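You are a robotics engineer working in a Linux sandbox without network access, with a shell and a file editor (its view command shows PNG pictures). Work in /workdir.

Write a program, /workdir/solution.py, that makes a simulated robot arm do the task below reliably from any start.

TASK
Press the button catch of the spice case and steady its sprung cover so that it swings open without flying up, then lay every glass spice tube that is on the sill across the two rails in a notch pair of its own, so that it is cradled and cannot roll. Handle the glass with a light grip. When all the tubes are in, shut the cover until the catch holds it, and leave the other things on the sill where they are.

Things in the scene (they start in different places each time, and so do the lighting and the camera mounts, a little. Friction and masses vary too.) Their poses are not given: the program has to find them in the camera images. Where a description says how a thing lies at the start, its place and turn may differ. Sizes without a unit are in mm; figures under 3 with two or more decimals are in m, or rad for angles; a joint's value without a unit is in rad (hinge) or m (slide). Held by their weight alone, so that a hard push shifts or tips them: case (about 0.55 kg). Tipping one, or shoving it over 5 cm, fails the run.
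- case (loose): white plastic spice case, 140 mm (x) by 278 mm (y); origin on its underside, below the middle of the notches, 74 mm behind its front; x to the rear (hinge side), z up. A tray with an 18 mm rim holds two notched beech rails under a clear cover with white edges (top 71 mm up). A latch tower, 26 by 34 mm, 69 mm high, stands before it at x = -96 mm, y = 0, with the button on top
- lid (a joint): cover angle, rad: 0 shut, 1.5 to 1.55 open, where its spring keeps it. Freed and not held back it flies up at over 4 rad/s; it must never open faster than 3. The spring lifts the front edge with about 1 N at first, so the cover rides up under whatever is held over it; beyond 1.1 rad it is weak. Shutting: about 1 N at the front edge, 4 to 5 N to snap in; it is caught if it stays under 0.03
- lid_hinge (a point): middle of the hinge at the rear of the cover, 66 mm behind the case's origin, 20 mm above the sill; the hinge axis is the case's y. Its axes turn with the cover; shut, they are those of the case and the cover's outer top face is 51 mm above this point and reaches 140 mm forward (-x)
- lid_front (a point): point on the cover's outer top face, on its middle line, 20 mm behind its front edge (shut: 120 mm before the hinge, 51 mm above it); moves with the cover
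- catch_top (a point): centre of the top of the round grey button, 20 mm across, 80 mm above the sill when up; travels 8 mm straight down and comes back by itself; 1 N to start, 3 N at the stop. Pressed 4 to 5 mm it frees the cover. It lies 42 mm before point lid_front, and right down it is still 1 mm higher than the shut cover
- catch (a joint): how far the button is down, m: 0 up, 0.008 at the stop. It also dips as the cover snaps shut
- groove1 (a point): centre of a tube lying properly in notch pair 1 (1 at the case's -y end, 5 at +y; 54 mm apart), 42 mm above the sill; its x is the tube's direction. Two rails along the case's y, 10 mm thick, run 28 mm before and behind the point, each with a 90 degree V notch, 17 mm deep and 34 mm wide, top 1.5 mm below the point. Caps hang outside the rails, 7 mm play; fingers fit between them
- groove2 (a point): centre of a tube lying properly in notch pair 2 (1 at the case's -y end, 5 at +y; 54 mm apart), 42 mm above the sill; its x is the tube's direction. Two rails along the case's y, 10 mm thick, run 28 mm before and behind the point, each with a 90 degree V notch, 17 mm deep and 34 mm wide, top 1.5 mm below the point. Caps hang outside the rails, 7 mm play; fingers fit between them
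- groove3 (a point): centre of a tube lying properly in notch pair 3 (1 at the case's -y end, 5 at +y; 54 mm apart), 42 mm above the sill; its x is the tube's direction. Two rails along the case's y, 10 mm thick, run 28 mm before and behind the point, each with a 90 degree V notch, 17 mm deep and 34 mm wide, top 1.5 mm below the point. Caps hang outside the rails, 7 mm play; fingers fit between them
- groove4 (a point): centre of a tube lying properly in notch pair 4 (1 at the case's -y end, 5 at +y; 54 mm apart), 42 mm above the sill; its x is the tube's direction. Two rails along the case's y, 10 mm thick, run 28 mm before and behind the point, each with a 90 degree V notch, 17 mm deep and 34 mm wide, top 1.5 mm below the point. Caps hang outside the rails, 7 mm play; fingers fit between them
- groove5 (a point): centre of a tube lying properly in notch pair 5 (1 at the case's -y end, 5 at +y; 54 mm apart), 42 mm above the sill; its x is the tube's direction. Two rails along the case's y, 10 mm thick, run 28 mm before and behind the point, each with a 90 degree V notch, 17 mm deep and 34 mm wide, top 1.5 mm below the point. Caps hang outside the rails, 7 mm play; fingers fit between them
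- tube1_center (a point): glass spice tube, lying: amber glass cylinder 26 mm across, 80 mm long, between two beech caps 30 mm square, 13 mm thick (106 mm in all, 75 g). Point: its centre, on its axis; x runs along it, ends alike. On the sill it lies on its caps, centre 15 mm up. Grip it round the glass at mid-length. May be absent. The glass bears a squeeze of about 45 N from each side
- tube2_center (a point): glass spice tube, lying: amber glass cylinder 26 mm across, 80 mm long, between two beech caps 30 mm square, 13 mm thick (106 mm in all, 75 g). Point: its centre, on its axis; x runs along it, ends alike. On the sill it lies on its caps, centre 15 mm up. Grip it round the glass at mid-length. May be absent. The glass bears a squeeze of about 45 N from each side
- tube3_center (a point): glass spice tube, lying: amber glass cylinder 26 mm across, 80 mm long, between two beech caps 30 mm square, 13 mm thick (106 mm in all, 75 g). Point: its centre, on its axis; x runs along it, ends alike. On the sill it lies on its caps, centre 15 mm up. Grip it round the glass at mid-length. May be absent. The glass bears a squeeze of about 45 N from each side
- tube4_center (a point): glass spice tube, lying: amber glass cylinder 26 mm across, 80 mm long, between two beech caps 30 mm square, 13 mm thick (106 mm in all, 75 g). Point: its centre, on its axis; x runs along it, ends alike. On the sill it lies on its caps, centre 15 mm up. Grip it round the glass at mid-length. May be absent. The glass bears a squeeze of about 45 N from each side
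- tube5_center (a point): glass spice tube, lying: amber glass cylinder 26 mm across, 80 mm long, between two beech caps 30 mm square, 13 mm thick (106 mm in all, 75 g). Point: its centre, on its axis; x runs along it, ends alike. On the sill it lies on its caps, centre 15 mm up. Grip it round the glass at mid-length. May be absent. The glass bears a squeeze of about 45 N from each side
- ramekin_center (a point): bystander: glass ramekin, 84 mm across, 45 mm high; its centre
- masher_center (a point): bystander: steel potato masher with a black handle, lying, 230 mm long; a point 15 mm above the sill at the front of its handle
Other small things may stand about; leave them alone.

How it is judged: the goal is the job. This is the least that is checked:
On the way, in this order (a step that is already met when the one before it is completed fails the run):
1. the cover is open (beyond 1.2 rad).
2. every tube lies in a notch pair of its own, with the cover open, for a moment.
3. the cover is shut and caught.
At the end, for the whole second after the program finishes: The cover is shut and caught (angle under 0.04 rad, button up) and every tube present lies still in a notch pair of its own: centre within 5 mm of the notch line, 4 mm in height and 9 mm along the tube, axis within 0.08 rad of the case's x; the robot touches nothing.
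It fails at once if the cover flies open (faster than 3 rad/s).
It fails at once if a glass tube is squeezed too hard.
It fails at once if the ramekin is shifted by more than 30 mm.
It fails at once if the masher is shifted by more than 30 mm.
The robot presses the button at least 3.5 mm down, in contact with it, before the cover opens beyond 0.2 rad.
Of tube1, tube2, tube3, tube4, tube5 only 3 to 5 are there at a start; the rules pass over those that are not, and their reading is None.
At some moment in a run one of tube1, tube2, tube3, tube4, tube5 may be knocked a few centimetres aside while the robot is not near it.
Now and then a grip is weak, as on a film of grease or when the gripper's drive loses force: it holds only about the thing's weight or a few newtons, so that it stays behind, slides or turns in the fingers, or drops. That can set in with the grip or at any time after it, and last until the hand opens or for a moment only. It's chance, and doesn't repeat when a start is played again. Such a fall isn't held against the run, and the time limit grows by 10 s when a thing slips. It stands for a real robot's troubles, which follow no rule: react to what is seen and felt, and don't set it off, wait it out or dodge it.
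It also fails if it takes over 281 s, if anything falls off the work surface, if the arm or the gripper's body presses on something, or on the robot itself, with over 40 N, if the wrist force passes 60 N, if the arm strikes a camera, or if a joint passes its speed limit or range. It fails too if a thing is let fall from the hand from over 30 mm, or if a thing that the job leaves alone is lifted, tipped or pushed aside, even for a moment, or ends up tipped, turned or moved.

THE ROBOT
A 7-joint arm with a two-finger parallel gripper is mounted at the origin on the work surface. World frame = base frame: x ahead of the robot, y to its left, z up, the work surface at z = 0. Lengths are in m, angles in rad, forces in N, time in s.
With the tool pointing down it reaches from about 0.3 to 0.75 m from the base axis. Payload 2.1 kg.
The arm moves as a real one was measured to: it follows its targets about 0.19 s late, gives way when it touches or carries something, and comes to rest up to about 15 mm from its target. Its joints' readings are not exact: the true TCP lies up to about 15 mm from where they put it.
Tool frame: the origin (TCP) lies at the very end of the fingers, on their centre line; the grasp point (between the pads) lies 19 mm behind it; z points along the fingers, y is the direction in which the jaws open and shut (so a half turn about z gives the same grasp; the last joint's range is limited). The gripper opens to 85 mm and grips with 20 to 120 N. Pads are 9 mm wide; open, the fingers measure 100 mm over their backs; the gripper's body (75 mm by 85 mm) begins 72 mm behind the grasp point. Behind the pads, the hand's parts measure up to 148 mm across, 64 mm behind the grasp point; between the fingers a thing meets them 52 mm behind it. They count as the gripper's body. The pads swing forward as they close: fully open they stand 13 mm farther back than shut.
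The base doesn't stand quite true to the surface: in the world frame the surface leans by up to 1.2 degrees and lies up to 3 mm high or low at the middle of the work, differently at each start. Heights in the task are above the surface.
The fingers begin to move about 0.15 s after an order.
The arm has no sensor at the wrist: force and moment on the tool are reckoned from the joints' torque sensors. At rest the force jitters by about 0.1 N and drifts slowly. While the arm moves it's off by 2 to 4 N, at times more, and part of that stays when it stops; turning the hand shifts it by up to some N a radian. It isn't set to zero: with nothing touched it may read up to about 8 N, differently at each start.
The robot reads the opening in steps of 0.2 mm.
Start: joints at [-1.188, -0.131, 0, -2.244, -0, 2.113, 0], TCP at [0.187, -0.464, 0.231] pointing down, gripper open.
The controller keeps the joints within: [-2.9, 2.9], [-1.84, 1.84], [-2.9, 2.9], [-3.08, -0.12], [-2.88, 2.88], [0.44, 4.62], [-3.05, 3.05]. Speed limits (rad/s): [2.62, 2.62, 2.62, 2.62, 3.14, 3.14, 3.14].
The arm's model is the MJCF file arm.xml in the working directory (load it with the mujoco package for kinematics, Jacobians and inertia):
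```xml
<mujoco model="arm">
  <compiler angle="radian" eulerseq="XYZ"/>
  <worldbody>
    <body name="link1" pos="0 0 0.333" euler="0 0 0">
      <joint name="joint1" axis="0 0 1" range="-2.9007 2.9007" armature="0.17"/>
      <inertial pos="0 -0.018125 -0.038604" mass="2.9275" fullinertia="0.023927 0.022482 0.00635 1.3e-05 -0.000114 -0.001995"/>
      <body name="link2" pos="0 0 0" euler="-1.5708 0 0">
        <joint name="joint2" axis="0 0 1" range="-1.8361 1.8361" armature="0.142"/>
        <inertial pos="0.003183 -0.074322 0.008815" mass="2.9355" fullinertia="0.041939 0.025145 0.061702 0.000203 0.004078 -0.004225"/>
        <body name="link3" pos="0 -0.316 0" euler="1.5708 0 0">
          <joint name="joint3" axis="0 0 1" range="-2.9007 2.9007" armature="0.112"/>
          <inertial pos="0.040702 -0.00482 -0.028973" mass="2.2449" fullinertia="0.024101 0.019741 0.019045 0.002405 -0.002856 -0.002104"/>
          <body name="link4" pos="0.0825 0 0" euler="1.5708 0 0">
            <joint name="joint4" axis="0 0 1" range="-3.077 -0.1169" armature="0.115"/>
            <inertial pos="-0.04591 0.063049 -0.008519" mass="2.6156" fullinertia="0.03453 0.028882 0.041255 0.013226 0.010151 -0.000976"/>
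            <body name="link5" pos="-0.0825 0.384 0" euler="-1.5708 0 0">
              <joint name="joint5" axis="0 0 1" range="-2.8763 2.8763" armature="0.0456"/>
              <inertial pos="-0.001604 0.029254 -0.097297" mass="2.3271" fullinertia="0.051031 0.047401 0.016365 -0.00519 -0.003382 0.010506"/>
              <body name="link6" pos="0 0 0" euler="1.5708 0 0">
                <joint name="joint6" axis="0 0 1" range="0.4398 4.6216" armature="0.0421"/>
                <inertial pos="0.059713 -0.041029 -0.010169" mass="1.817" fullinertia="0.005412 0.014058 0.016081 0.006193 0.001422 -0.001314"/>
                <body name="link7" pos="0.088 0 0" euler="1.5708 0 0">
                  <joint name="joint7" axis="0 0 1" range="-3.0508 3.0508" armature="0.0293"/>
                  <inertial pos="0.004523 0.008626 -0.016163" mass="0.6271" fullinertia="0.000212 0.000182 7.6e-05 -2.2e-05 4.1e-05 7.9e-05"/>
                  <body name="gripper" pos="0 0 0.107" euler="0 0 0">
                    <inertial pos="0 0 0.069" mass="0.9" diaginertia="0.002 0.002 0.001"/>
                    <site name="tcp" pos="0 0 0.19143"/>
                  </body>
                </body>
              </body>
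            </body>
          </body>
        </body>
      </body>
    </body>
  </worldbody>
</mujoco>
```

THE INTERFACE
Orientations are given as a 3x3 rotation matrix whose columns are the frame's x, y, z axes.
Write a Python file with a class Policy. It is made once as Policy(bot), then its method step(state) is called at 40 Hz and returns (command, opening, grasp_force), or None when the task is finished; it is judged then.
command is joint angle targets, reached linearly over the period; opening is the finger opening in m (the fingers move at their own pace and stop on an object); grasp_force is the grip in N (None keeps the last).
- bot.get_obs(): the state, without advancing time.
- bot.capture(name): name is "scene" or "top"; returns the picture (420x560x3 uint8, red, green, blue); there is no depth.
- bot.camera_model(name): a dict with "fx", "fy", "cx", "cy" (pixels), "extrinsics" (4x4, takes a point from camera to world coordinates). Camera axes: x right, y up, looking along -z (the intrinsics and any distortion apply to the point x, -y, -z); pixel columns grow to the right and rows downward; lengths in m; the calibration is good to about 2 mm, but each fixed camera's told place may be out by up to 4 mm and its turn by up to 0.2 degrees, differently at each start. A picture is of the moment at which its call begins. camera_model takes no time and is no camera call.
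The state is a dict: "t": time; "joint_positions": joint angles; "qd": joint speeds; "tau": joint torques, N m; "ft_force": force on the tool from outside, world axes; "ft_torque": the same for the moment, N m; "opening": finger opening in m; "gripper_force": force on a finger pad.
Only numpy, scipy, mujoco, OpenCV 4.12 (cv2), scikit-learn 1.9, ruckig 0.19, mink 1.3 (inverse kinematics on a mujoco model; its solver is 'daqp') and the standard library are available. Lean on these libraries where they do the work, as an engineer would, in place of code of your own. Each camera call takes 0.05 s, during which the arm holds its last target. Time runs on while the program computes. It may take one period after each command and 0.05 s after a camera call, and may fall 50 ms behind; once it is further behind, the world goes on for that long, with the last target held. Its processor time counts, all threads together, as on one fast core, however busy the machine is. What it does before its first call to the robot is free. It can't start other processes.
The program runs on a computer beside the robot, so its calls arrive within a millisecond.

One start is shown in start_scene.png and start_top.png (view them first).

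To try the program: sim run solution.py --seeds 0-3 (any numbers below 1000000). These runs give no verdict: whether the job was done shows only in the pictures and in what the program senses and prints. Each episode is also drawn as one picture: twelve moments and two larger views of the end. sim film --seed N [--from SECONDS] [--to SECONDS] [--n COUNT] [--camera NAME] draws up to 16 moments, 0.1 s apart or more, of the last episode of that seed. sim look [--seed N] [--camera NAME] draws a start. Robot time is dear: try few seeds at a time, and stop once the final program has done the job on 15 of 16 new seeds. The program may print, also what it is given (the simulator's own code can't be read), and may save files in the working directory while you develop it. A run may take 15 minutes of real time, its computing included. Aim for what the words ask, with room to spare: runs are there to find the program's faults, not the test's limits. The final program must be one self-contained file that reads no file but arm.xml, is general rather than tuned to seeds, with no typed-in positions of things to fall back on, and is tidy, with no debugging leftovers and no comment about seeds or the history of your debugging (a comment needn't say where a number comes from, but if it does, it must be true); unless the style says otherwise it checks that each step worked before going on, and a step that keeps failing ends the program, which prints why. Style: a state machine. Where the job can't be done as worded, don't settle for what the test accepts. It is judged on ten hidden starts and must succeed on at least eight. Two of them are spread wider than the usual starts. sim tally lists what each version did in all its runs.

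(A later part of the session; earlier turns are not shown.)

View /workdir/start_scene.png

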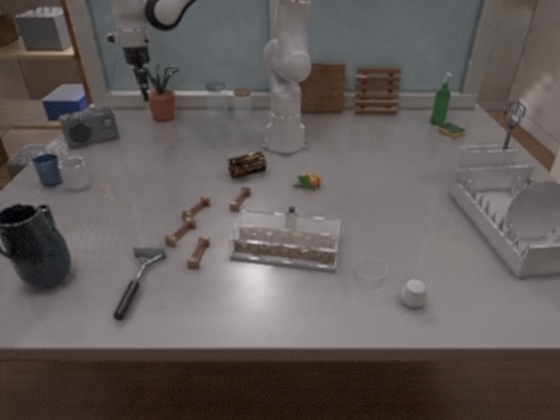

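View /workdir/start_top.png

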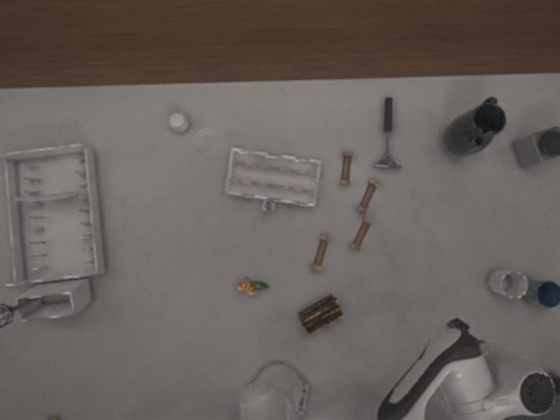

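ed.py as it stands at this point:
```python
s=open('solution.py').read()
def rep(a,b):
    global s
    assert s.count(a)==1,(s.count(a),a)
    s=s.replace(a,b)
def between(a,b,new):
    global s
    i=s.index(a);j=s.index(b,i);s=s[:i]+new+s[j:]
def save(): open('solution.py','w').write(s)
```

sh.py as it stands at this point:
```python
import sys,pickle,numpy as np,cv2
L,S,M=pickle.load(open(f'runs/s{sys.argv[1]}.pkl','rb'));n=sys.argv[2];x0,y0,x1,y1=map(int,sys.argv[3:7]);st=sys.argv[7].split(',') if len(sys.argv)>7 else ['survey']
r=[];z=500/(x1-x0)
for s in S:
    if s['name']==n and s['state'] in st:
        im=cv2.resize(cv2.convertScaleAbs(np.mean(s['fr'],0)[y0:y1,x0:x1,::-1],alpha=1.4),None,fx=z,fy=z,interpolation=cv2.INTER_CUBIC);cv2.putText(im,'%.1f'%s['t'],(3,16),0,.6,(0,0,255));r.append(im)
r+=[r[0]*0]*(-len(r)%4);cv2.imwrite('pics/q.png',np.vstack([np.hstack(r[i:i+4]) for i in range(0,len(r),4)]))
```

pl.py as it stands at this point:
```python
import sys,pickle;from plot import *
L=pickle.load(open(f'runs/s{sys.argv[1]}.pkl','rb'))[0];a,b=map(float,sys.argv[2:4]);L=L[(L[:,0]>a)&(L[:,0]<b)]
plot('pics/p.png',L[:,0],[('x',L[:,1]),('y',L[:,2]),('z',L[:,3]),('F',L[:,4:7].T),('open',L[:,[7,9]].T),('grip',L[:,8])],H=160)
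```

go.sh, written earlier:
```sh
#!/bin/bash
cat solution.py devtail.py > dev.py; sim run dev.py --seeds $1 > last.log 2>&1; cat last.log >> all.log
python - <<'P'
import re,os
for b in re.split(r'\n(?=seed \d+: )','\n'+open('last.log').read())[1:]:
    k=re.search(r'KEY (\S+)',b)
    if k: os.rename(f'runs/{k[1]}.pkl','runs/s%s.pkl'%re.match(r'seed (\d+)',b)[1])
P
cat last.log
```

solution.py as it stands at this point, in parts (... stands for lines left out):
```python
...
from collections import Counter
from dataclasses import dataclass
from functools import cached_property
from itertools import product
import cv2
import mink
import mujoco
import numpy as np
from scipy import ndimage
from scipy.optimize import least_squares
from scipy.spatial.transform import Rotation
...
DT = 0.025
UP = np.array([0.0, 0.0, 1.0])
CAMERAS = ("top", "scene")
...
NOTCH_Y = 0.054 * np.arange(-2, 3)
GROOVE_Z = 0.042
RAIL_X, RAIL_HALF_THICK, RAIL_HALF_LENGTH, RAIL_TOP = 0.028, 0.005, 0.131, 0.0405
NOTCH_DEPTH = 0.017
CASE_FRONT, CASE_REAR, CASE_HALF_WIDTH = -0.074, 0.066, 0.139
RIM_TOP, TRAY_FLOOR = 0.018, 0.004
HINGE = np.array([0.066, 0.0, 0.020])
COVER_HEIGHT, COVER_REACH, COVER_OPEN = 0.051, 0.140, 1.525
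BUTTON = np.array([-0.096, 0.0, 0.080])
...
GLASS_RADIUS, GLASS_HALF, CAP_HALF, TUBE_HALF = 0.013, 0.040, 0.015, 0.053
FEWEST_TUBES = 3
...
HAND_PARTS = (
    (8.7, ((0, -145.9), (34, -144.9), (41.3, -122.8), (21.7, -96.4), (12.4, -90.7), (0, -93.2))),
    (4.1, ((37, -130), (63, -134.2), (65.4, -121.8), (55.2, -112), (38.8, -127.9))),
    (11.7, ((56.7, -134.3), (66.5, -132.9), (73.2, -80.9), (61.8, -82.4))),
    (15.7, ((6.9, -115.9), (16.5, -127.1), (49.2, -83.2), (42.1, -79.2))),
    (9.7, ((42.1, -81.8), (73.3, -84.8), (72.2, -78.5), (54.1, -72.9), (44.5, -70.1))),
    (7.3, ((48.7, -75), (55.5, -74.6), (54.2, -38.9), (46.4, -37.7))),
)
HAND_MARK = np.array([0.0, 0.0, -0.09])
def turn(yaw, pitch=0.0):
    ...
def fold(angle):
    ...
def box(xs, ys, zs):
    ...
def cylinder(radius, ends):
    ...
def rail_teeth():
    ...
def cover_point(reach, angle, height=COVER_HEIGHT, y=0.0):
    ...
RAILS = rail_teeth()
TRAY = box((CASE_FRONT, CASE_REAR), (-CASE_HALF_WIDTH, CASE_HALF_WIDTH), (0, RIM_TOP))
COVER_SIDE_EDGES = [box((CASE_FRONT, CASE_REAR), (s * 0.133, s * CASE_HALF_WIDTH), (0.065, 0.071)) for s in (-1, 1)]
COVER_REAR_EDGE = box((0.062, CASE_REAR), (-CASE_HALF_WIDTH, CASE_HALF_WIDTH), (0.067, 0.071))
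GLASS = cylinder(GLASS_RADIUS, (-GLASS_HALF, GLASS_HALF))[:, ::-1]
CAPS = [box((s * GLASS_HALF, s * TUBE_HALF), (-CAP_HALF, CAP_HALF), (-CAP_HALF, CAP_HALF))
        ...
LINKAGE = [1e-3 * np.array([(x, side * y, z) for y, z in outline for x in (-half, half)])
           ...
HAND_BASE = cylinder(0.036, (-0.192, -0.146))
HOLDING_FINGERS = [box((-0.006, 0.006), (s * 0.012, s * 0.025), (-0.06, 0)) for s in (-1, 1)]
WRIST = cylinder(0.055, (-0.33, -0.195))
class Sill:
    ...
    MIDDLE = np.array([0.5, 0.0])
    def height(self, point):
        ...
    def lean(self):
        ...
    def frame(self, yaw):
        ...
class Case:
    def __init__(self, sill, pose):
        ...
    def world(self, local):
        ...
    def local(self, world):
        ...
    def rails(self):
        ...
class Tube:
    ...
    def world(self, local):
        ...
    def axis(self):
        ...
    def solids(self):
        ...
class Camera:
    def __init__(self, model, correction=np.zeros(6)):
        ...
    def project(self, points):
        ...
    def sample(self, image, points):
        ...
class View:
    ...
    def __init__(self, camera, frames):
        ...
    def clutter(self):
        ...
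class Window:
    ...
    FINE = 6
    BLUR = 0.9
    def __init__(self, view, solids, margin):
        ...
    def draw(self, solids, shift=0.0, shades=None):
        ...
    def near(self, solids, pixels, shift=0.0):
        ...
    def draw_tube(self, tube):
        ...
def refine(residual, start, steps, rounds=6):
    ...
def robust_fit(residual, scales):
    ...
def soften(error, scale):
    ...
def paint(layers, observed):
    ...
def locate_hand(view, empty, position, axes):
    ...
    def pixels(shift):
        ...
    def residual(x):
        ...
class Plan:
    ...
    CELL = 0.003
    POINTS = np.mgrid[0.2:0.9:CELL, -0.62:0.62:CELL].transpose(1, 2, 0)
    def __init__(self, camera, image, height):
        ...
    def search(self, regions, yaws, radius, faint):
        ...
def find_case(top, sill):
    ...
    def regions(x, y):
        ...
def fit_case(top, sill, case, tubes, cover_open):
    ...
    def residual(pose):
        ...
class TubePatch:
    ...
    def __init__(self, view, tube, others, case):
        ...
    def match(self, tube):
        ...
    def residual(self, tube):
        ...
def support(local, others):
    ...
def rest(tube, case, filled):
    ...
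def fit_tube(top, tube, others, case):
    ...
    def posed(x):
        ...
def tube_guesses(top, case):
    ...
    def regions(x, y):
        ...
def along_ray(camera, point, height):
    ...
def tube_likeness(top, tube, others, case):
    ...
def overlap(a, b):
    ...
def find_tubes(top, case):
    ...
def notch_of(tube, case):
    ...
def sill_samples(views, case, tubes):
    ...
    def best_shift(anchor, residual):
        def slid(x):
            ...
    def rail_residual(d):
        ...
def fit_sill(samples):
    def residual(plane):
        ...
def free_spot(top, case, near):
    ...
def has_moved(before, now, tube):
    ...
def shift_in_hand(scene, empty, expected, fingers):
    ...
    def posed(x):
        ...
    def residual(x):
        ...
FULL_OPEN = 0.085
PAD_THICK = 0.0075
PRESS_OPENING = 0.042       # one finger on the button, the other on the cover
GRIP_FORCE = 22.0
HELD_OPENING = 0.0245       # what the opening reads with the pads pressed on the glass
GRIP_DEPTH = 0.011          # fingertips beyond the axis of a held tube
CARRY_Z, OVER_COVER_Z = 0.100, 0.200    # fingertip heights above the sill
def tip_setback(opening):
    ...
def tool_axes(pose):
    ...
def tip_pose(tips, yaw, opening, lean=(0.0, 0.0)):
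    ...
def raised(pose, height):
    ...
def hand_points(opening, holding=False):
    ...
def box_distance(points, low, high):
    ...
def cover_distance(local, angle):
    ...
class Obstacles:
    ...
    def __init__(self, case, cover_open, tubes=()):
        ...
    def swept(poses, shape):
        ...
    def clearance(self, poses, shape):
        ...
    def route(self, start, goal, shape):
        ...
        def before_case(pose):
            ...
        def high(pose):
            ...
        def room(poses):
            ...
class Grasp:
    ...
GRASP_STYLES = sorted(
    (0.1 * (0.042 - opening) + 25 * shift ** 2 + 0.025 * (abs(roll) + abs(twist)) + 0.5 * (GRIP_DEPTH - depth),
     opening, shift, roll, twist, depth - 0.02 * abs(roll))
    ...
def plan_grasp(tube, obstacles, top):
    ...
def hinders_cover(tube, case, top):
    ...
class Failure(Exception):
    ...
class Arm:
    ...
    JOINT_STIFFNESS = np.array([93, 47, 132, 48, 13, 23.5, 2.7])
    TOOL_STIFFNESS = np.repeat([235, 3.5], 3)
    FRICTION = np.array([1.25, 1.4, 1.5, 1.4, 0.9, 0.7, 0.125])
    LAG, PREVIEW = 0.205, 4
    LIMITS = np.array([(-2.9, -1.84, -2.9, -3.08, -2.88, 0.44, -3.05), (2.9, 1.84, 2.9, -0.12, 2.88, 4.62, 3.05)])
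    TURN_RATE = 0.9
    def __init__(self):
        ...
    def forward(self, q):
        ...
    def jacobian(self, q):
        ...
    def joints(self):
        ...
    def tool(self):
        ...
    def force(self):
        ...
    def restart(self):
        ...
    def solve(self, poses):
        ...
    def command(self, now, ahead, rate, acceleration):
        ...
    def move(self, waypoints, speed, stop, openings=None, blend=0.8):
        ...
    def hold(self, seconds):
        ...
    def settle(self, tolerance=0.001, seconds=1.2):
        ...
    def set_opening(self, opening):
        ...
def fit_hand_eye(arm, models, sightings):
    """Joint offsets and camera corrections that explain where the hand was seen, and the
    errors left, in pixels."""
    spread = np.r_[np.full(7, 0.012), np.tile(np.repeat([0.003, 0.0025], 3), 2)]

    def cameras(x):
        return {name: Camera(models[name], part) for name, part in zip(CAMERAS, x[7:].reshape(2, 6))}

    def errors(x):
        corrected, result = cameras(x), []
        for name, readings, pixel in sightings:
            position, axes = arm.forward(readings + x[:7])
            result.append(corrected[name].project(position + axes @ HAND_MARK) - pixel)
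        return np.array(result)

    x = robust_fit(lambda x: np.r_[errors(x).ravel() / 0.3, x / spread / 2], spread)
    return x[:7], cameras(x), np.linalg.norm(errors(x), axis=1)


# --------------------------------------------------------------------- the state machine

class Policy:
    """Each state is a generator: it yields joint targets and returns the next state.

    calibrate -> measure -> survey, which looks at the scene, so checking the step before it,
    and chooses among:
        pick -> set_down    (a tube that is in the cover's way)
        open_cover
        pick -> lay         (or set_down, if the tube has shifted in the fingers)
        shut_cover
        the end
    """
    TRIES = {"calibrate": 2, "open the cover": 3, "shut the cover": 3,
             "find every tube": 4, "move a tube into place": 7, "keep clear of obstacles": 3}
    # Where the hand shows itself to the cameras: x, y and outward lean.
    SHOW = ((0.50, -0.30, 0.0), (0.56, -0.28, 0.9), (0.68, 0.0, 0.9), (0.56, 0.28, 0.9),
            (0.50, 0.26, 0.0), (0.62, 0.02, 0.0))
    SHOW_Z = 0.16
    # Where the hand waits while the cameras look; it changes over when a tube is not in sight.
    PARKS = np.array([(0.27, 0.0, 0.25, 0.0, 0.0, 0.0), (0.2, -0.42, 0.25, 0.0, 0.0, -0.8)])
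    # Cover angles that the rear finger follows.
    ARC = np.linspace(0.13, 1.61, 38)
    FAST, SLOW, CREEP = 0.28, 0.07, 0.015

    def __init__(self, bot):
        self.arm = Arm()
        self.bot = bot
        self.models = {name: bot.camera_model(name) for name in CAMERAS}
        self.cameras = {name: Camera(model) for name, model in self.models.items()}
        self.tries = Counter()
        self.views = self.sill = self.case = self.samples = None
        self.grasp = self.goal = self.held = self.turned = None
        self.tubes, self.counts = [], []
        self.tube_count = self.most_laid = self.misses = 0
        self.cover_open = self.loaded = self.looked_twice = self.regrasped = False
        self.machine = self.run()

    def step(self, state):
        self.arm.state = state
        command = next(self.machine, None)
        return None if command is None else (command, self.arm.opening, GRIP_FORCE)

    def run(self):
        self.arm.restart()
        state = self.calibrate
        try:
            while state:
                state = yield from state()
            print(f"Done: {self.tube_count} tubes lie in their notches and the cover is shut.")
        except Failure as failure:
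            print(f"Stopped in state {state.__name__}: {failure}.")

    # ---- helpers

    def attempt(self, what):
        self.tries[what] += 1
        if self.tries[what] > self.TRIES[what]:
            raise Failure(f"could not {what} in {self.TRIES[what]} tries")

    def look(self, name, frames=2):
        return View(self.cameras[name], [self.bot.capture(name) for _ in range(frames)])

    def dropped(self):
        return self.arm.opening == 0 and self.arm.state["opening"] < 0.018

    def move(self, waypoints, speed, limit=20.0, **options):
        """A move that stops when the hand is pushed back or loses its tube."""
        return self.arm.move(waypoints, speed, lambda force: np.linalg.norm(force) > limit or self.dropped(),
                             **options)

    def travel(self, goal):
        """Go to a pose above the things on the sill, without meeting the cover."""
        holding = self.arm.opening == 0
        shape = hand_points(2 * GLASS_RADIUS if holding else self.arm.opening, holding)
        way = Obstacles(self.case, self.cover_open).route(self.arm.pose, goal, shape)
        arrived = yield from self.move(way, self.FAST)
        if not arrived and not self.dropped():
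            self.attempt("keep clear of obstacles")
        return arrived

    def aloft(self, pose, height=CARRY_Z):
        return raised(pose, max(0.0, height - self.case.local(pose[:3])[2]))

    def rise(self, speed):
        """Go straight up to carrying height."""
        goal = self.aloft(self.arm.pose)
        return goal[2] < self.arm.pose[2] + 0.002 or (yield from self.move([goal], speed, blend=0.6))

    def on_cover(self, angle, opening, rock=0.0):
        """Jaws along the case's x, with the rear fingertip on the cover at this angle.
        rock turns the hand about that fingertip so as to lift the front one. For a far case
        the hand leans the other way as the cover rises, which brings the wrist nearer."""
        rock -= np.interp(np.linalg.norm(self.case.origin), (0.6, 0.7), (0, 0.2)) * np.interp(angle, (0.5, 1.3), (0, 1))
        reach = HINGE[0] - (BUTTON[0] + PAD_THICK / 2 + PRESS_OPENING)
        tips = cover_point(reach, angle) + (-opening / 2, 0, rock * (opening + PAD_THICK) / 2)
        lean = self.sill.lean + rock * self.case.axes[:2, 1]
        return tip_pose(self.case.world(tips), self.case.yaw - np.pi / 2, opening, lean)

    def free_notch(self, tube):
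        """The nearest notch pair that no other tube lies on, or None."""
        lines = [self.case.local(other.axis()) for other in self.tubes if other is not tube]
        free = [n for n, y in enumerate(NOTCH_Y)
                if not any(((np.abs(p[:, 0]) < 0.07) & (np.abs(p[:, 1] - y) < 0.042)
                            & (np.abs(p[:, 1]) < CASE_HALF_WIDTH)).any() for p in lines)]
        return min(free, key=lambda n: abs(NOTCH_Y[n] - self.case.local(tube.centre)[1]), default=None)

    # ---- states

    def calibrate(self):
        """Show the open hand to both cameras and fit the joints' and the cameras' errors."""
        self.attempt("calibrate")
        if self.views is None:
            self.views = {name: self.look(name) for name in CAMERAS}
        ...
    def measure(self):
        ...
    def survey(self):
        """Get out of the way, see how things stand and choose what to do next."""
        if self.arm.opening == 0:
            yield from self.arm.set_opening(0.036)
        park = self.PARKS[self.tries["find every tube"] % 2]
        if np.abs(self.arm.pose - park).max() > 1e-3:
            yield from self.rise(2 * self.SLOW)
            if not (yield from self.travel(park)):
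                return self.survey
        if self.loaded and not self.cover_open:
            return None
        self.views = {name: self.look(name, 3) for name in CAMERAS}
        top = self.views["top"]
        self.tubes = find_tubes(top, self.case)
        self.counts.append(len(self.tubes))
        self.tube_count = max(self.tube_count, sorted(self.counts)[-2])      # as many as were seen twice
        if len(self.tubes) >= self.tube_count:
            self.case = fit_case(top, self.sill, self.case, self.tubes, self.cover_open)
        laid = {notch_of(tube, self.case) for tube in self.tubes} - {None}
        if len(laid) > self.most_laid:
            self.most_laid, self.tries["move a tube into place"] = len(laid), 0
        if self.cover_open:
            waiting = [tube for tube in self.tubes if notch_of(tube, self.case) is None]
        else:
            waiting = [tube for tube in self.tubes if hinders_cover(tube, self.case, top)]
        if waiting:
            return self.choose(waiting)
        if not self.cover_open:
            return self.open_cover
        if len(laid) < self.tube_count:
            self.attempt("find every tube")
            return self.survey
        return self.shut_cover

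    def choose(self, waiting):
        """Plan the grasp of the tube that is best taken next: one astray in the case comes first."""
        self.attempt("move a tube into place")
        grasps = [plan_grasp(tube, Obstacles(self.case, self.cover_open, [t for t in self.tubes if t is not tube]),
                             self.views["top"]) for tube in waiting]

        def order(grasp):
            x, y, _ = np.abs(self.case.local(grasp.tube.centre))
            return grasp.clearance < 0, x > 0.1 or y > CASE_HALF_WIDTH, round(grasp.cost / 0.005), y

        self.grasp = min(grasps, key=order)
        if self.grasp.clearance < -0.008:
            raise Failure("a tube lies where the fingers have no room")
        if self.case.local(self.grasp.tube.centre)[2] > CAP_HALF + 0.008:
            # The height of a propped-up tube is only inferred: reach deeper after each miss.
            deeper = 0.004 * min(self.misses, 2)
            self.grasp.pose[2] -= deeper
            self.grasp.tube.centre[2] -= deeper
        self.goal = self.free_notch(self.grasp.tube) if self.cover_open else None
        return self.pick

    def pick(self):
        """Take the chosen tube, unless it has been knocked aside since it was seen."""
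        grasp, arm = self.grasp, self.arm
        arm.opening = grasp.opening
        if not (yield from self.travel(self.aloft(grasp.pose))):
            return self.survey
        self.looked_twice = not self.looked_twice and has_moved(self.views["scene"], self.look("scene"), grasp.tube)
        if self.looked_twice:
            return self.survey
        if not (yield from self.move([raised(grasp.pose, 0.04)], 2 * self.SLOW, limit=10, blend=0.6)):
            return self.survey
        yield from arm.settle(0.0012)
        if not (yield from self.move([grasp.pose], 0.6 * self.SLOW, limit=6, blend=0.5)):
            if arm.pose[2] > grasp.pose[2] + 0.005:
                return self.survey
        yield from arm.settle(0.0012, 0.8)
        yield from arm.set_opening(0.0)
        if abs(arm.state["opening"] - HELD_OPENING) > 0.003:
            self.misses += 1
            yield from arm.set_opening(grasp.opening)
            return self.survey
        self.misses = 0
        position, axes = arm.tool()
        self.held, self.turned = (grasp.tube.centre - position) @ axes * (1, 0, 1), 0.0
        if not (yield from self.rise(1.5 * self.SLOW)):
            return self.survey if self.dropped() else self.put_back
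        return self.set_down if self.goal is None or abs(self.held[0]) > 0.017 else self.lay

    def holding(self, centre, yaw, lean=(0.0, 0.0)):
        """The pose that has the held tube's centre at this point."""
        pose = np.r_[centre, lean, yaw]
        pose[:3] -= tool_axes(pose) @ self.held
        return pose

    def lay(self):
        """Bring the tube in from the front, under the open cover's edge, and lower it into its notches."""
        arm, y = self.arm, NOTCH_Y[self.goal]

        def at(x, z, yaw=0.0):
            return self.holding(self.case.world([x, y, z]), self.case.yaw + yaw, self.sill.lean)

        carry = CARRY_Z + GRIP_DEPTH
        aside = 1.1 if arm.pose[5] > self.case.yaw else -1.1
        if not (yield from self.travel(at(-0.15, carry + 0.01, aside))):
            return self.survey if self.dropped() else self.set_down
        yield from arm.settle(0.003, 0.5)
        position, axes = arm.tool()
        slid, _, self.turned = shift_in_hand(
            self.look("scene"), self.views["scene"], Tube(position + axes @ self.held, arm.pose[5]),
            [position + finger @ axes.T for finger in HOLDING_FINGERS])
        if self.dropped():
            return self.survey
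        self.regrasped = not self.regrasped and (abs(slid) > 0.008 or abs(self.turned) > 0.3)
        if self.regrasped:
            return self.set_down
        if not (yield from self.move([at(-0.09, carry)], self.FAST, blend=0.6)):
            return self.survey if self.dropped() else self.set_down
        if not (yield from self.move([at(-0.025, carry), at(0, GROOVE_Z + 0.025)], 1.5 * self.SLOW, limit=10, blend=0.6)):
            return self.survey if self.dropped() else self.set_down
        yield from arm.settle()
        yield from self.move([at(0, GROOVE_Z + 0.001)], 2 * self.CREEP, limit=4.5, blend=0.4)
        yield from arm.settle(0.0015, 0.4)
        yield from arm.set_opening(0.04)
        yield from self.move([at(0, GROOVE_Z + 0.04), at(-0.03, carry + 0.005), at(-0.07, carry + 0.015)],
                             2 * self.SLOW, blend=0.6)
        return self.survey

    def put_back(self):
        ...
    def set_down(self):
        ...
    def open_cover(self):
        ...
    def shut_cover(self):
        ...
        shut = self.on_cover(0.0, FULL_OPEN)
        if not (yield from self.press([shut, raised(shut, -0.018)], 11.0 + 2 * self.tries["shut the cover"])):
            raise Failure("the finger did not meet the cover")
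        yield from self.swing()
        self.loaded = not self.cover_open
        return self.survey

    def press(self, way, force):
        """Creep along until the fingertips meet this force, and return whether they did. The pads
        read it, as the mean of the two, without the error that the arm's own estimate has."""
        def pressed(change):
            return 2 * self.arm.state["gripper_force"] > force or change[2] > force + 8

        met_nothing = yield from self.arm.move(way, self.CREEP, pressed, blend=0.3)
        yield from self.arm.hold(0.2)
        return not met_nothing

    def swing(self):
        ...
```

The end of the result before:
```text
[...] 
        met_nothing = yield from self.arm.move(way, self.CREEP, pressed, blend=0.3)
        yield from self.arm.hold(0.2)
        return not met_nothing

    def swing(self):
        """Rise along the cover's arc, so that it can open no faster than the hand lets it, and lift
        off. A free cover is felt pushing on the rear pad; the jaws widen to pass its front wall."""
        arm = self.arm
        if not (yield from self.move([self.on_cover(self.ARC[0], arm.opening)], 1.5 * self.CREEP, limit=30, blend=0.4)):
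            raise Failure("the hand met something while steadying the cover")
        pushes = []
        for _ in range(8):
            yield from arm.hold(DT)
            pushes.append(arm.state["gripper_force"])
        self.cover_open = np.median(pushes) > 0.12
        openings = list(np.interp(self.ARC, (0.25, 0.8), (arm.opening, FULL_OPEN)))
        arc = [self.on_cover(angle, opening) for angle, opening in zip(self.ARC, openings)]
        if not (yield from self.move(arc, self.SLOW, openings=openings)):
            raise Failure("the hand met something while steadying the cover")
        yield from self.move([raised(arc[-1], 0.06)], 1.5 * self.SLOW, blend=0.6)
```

```bash
cd /workdir; cat > e9.py <<'E'
from ed import *
import ed
rep('''        rock -= np.interp(np.linalg.norm(self.case.origin), (0.6, 0.7), (0, 0.2)) * np.interp(angle, (0.5, 1.3), (0, 1))
''','''        far = np.interp(np.linalg.norm(self.case.origin), (0.6, 0.7), (0, 1))
        rock -= far * np.interp(angle, (0.5, 1.3), (0, 0.2))
''')
rep('''        aside = 1.1 if arm.pose[5] > self.case.yaw else -1.1
        if not (yield from self.travel(at(-0.15, carry + 0.01, aside))):''','''        # First show the tube side-on to the scene camera, before the case and not too near the base.
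        before = np.clip(0.33 - np.linalg.norm(self.case.origin), -0.15, -0.09)
        aside = 1.1 if arm.pose[5] > self.case.yaw else -1.1
        if not (yield from self.travel(at(before, carry + 0.01, aside))):''')
rep('''        if not (yield from self.move([at(-0.025, carry), at(0, GROOVE_Z + 0.025)], 1.5 * self.SLOW, limit=10, blend=0.6)):''','''        way_in = [at(-0.025, carry), at(0, GROOVE_Z + 0.025)]
        if not (yield from self.move(way_in, 1.5 * self.SLOW, limit=10, blend=0.6)):''')
rep('''    def aloft(self, pose, height=CARRY_Z):
        return raised(pose, max(0.0, height - ''','''    def aloft(self, pose):
        return raised(pose, max(0.0, CARRY_Z - ''')
rep('''        if self.arm.opening == 0:
            yield from self.arm.set_opening(0.036)''','''        if self.arm.opening == 0:
            self.report("the tube has slipped out of the fingers")
            yield from self.arm.set_opening(0.036)''')
rep('''        if self.looked_twice:
''','''        if self.looked_twice:
            self.report("the tube is no longer where it was seen")
''')
rep('''        if self.regrasped:
''','''        if self.regrasped:
            self.report("the tube has shifted in the fingers")
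''')
rep('''            self.misses += 1
''','''            self.report("the fingers did not close on the glass")
            self.misses += 1
''')
rep('''    def attempt(self, what):''','''    def report(self, trouble):
        print(f"At {self.arm.state['t']:.0f} s {trouble}.")

    def attempt(self, what):''')
def cut(a,b):
    i=ed.s.index(a);j=ed.s.index(b,i) if b else len(ed.s);t=ed.s[i:j];ed.s=ed.s[:i]+ed.s[j:];return t.rstrip()+"\n\n"
h=cut("    def holding(self","    def lay(self")+cut("    def choose(self","    def pick(self")+cut("    def press(self",None)
rep("    # ---- states\n",h+"    # ---- states\n")
ed.s=ed.s.rstrip()+"\n"
save()
E
python e9.py; awk 'length>120{print FNR": "length}' solution.py; python - <<'E'
import ast,re
s=open('/workdir/solution.py').read();t=ast.parse(s)
names=[n.name for n in ast.walk(t) if isinstance(n,(ast.FunctionDef,ast.ClassDef))]+[x.id for n in t.body if isinstance(n,ast.Assign) for x in ast.walk(n.targets[0]) if isinstance(x,ast.Name)]
print('unused',[n for n in names if len(re.findall(r'\b'+n+r'\b',s))<2],'dbg' in s,len(s.splitlines()))
E
sim run solution.py --seeds 1000-1003
```

```text
unused [] False 1285
seed 1000: ran (182.27 s, 6.47 s of it while the program computed)
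  peaks (forces smoothed over 0.04 s; joint_speed as a share of its limit): {'wrist_N': 11.61, 'joint_speed': 0.6}
  printed:
    At 109 s the tube has slipped out of the fingers.
    Done: 5 tubes lie in their notches and the cover is shut.
seed 1001: ran (143.18 s, 5.11 s of it while the program computed)
  peaks (forces smoothed over 0.04 s; joint_speed as a share of its limit): {'wrist_N': 13.91, 'joint_speed': 0.6}
  printed:
    Done: 4 tubes lie in their notches and the cover is shut.
seed 1002: ran (122.82 s, 4.47 s of it while the program computed)
  peaks (forces smoothed over 0.04 s; joint_speed as a share of its limit): {'wrist_N': 11.63, 'joint_speed': 0.6}
  printed:
    Done: 3 tubes lie in their notches and the cover is shut.
seed 1003: ran (121.97 s, 4.4 s of it while the program computed)
  peaks (forces smoothed over 0.04 s; joint_speed as a share of its limit): {'wrist_N': 11.19, 'joint_speed': 0.6}
  printed:
    Done: 3 tubes lie in their notches and the cover is shut.
seed 1000 drawn, picture: /workdir/pics/film_50_1000.png
seed 1001 drawn, picture: /workdir/pics/film_50_1001.png
seed 1002 drawn, picture: /workdir/pics/film_50_1002.png
seed 1003 drawn, picture: /workdir/pics/film_50_1003.png
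4 run
```

```bash
cd /workdir; sim run solution.py --seeds 1004-1009 | grep -v "printed\|drawn"; sim tally | tail -2; grep -n "^def \|^class " solution.py | awk -F'[ (:]' '{print $3}' | sort | uniq -d
```

```text
seed 1004: ran (167.34 s, 6.74 s of it while the program computed)
  peaks (forces smoothed over 0.04 s; joint_speed as a share of its limit): {'wrist_N': 13.58, 'joint_speed': 0.6}
    Done: 5 tubes lie in their notches and the cover is shut.
seed 1005: ran (169.0 s, 6.28 s of it while the program computed)
  peaks (forces smoothed over 0.04 s; joint_speed as a share of its limit): {'wrist_N': 12.88, 'joint_speed': 0.6}
    Done: 5 tubes lie in their notches and the cover is shut.
seed 1006: ran (180.47 s, 6.62 s of it while the program computed)
  peaks (forces smoothed over 0.04 s; joint_speed as a share of its limit): {'wrist_N': 13.18, 'joint_speed': 0.6}
    At 131 s the tube has slipped out of the fingers.
    Done: 5 tubes lie in their notches and the cover is shut.
seed 1007: ran (125.22 s, 4.79 s of it while the program computed)
  peaks (forces smoothed over 0.04 s; joint_speed as a share of its limit): {'wrist_N': 11.65, 'joint_speed': 0.6}
    Done: 3 tubes lie in their notches and the cover is shut.
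seed 1008: ran (185.77 s, 7.05 s of it while the program computed)
  peaks (forces smoothed over 0.04 s; joint_speed as a share of its limit): {'wrist_N': 14.22, 'joint_speed': 0.6}
    Done: 5 tubes lie in their notches and the cover is shut.
seed 1009: ran (28.47 s, 3.75 s of it while the program computed)
  peaks (forces smoothed over 0.04 s; joint_speed as a share of its limit): {'wrist_N': 20.92, 'joint_speed': 0.6}
    Stopped in state survey: a tube lies where the fingers have no room.
6 run
version 11, dev.py: 3 runs, on seeds 10,16,18; peak wrist force 12 N, highest fall 0 mm, largest shift of a thing to be left alone 0 mm
version 12, solution.py as it stands: 10 runs, on seeds 1000-1009; peak wrist force 21 N, highest fall 21 mm, largest shift of a thing to be left alone 0 mm
```

```bash
cd /workdir; ls pics | grep 1009; cp pics/film_*_1009.png pics/p2.png; ./go.sh 1009; python sh.py 1009 top 110 90 420 320 measure,survey; python pl.py 1009 15 30
```

View /workdir/pics/p2.png

View /workdir/pics/q.png

View /workdir/pics/p.png

```text
film_56_1009.png
seed 1009: ran (27.15 s, 3.6 s of it while the program computed)
  peaks (forces smoothed over 0.04 s; joint_speed as a share of its limit): {'wrist_N': 20.98, 'joint_speed': 0.6}
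  printed:
         fit_hand_eye (array([ 0.6,  7.3,  1.1, -5.2, 15.5,  4.7,  0. ]), array([0.07, 0.03, 0.04, 0.04, 0.11, 0.05, 0.05, 0.06, 0.11]))
    0.0 calibrate->measure 
         sill_samples (array([-1.9, -0.5, -2.4,  4.5,  5.1]), array([ 0.2,  0. , -0.5, -0.5,  2.1]), array([0.001 , 0.0029, 0.011 ]))
    13.2 measure->survey 
    15.6 survey->pick open=False case=[ 0.5051  0.1867 -0.0874] (168 -490 15 1.13) (-67 -310 15 -1.08) (-5 -449 15 -1.50) (38 159 15 0.00)
    15.6 pick->survey clr -7 op 0.034/0.0340 held None lean [-0.15  0.01]
    Stopped in state survey: a tube lies where the fingers have no room.
    KEY 1.37618
seed 1009 drawn, picture: /workdir/pics/film_57_1009.png
1 run
```

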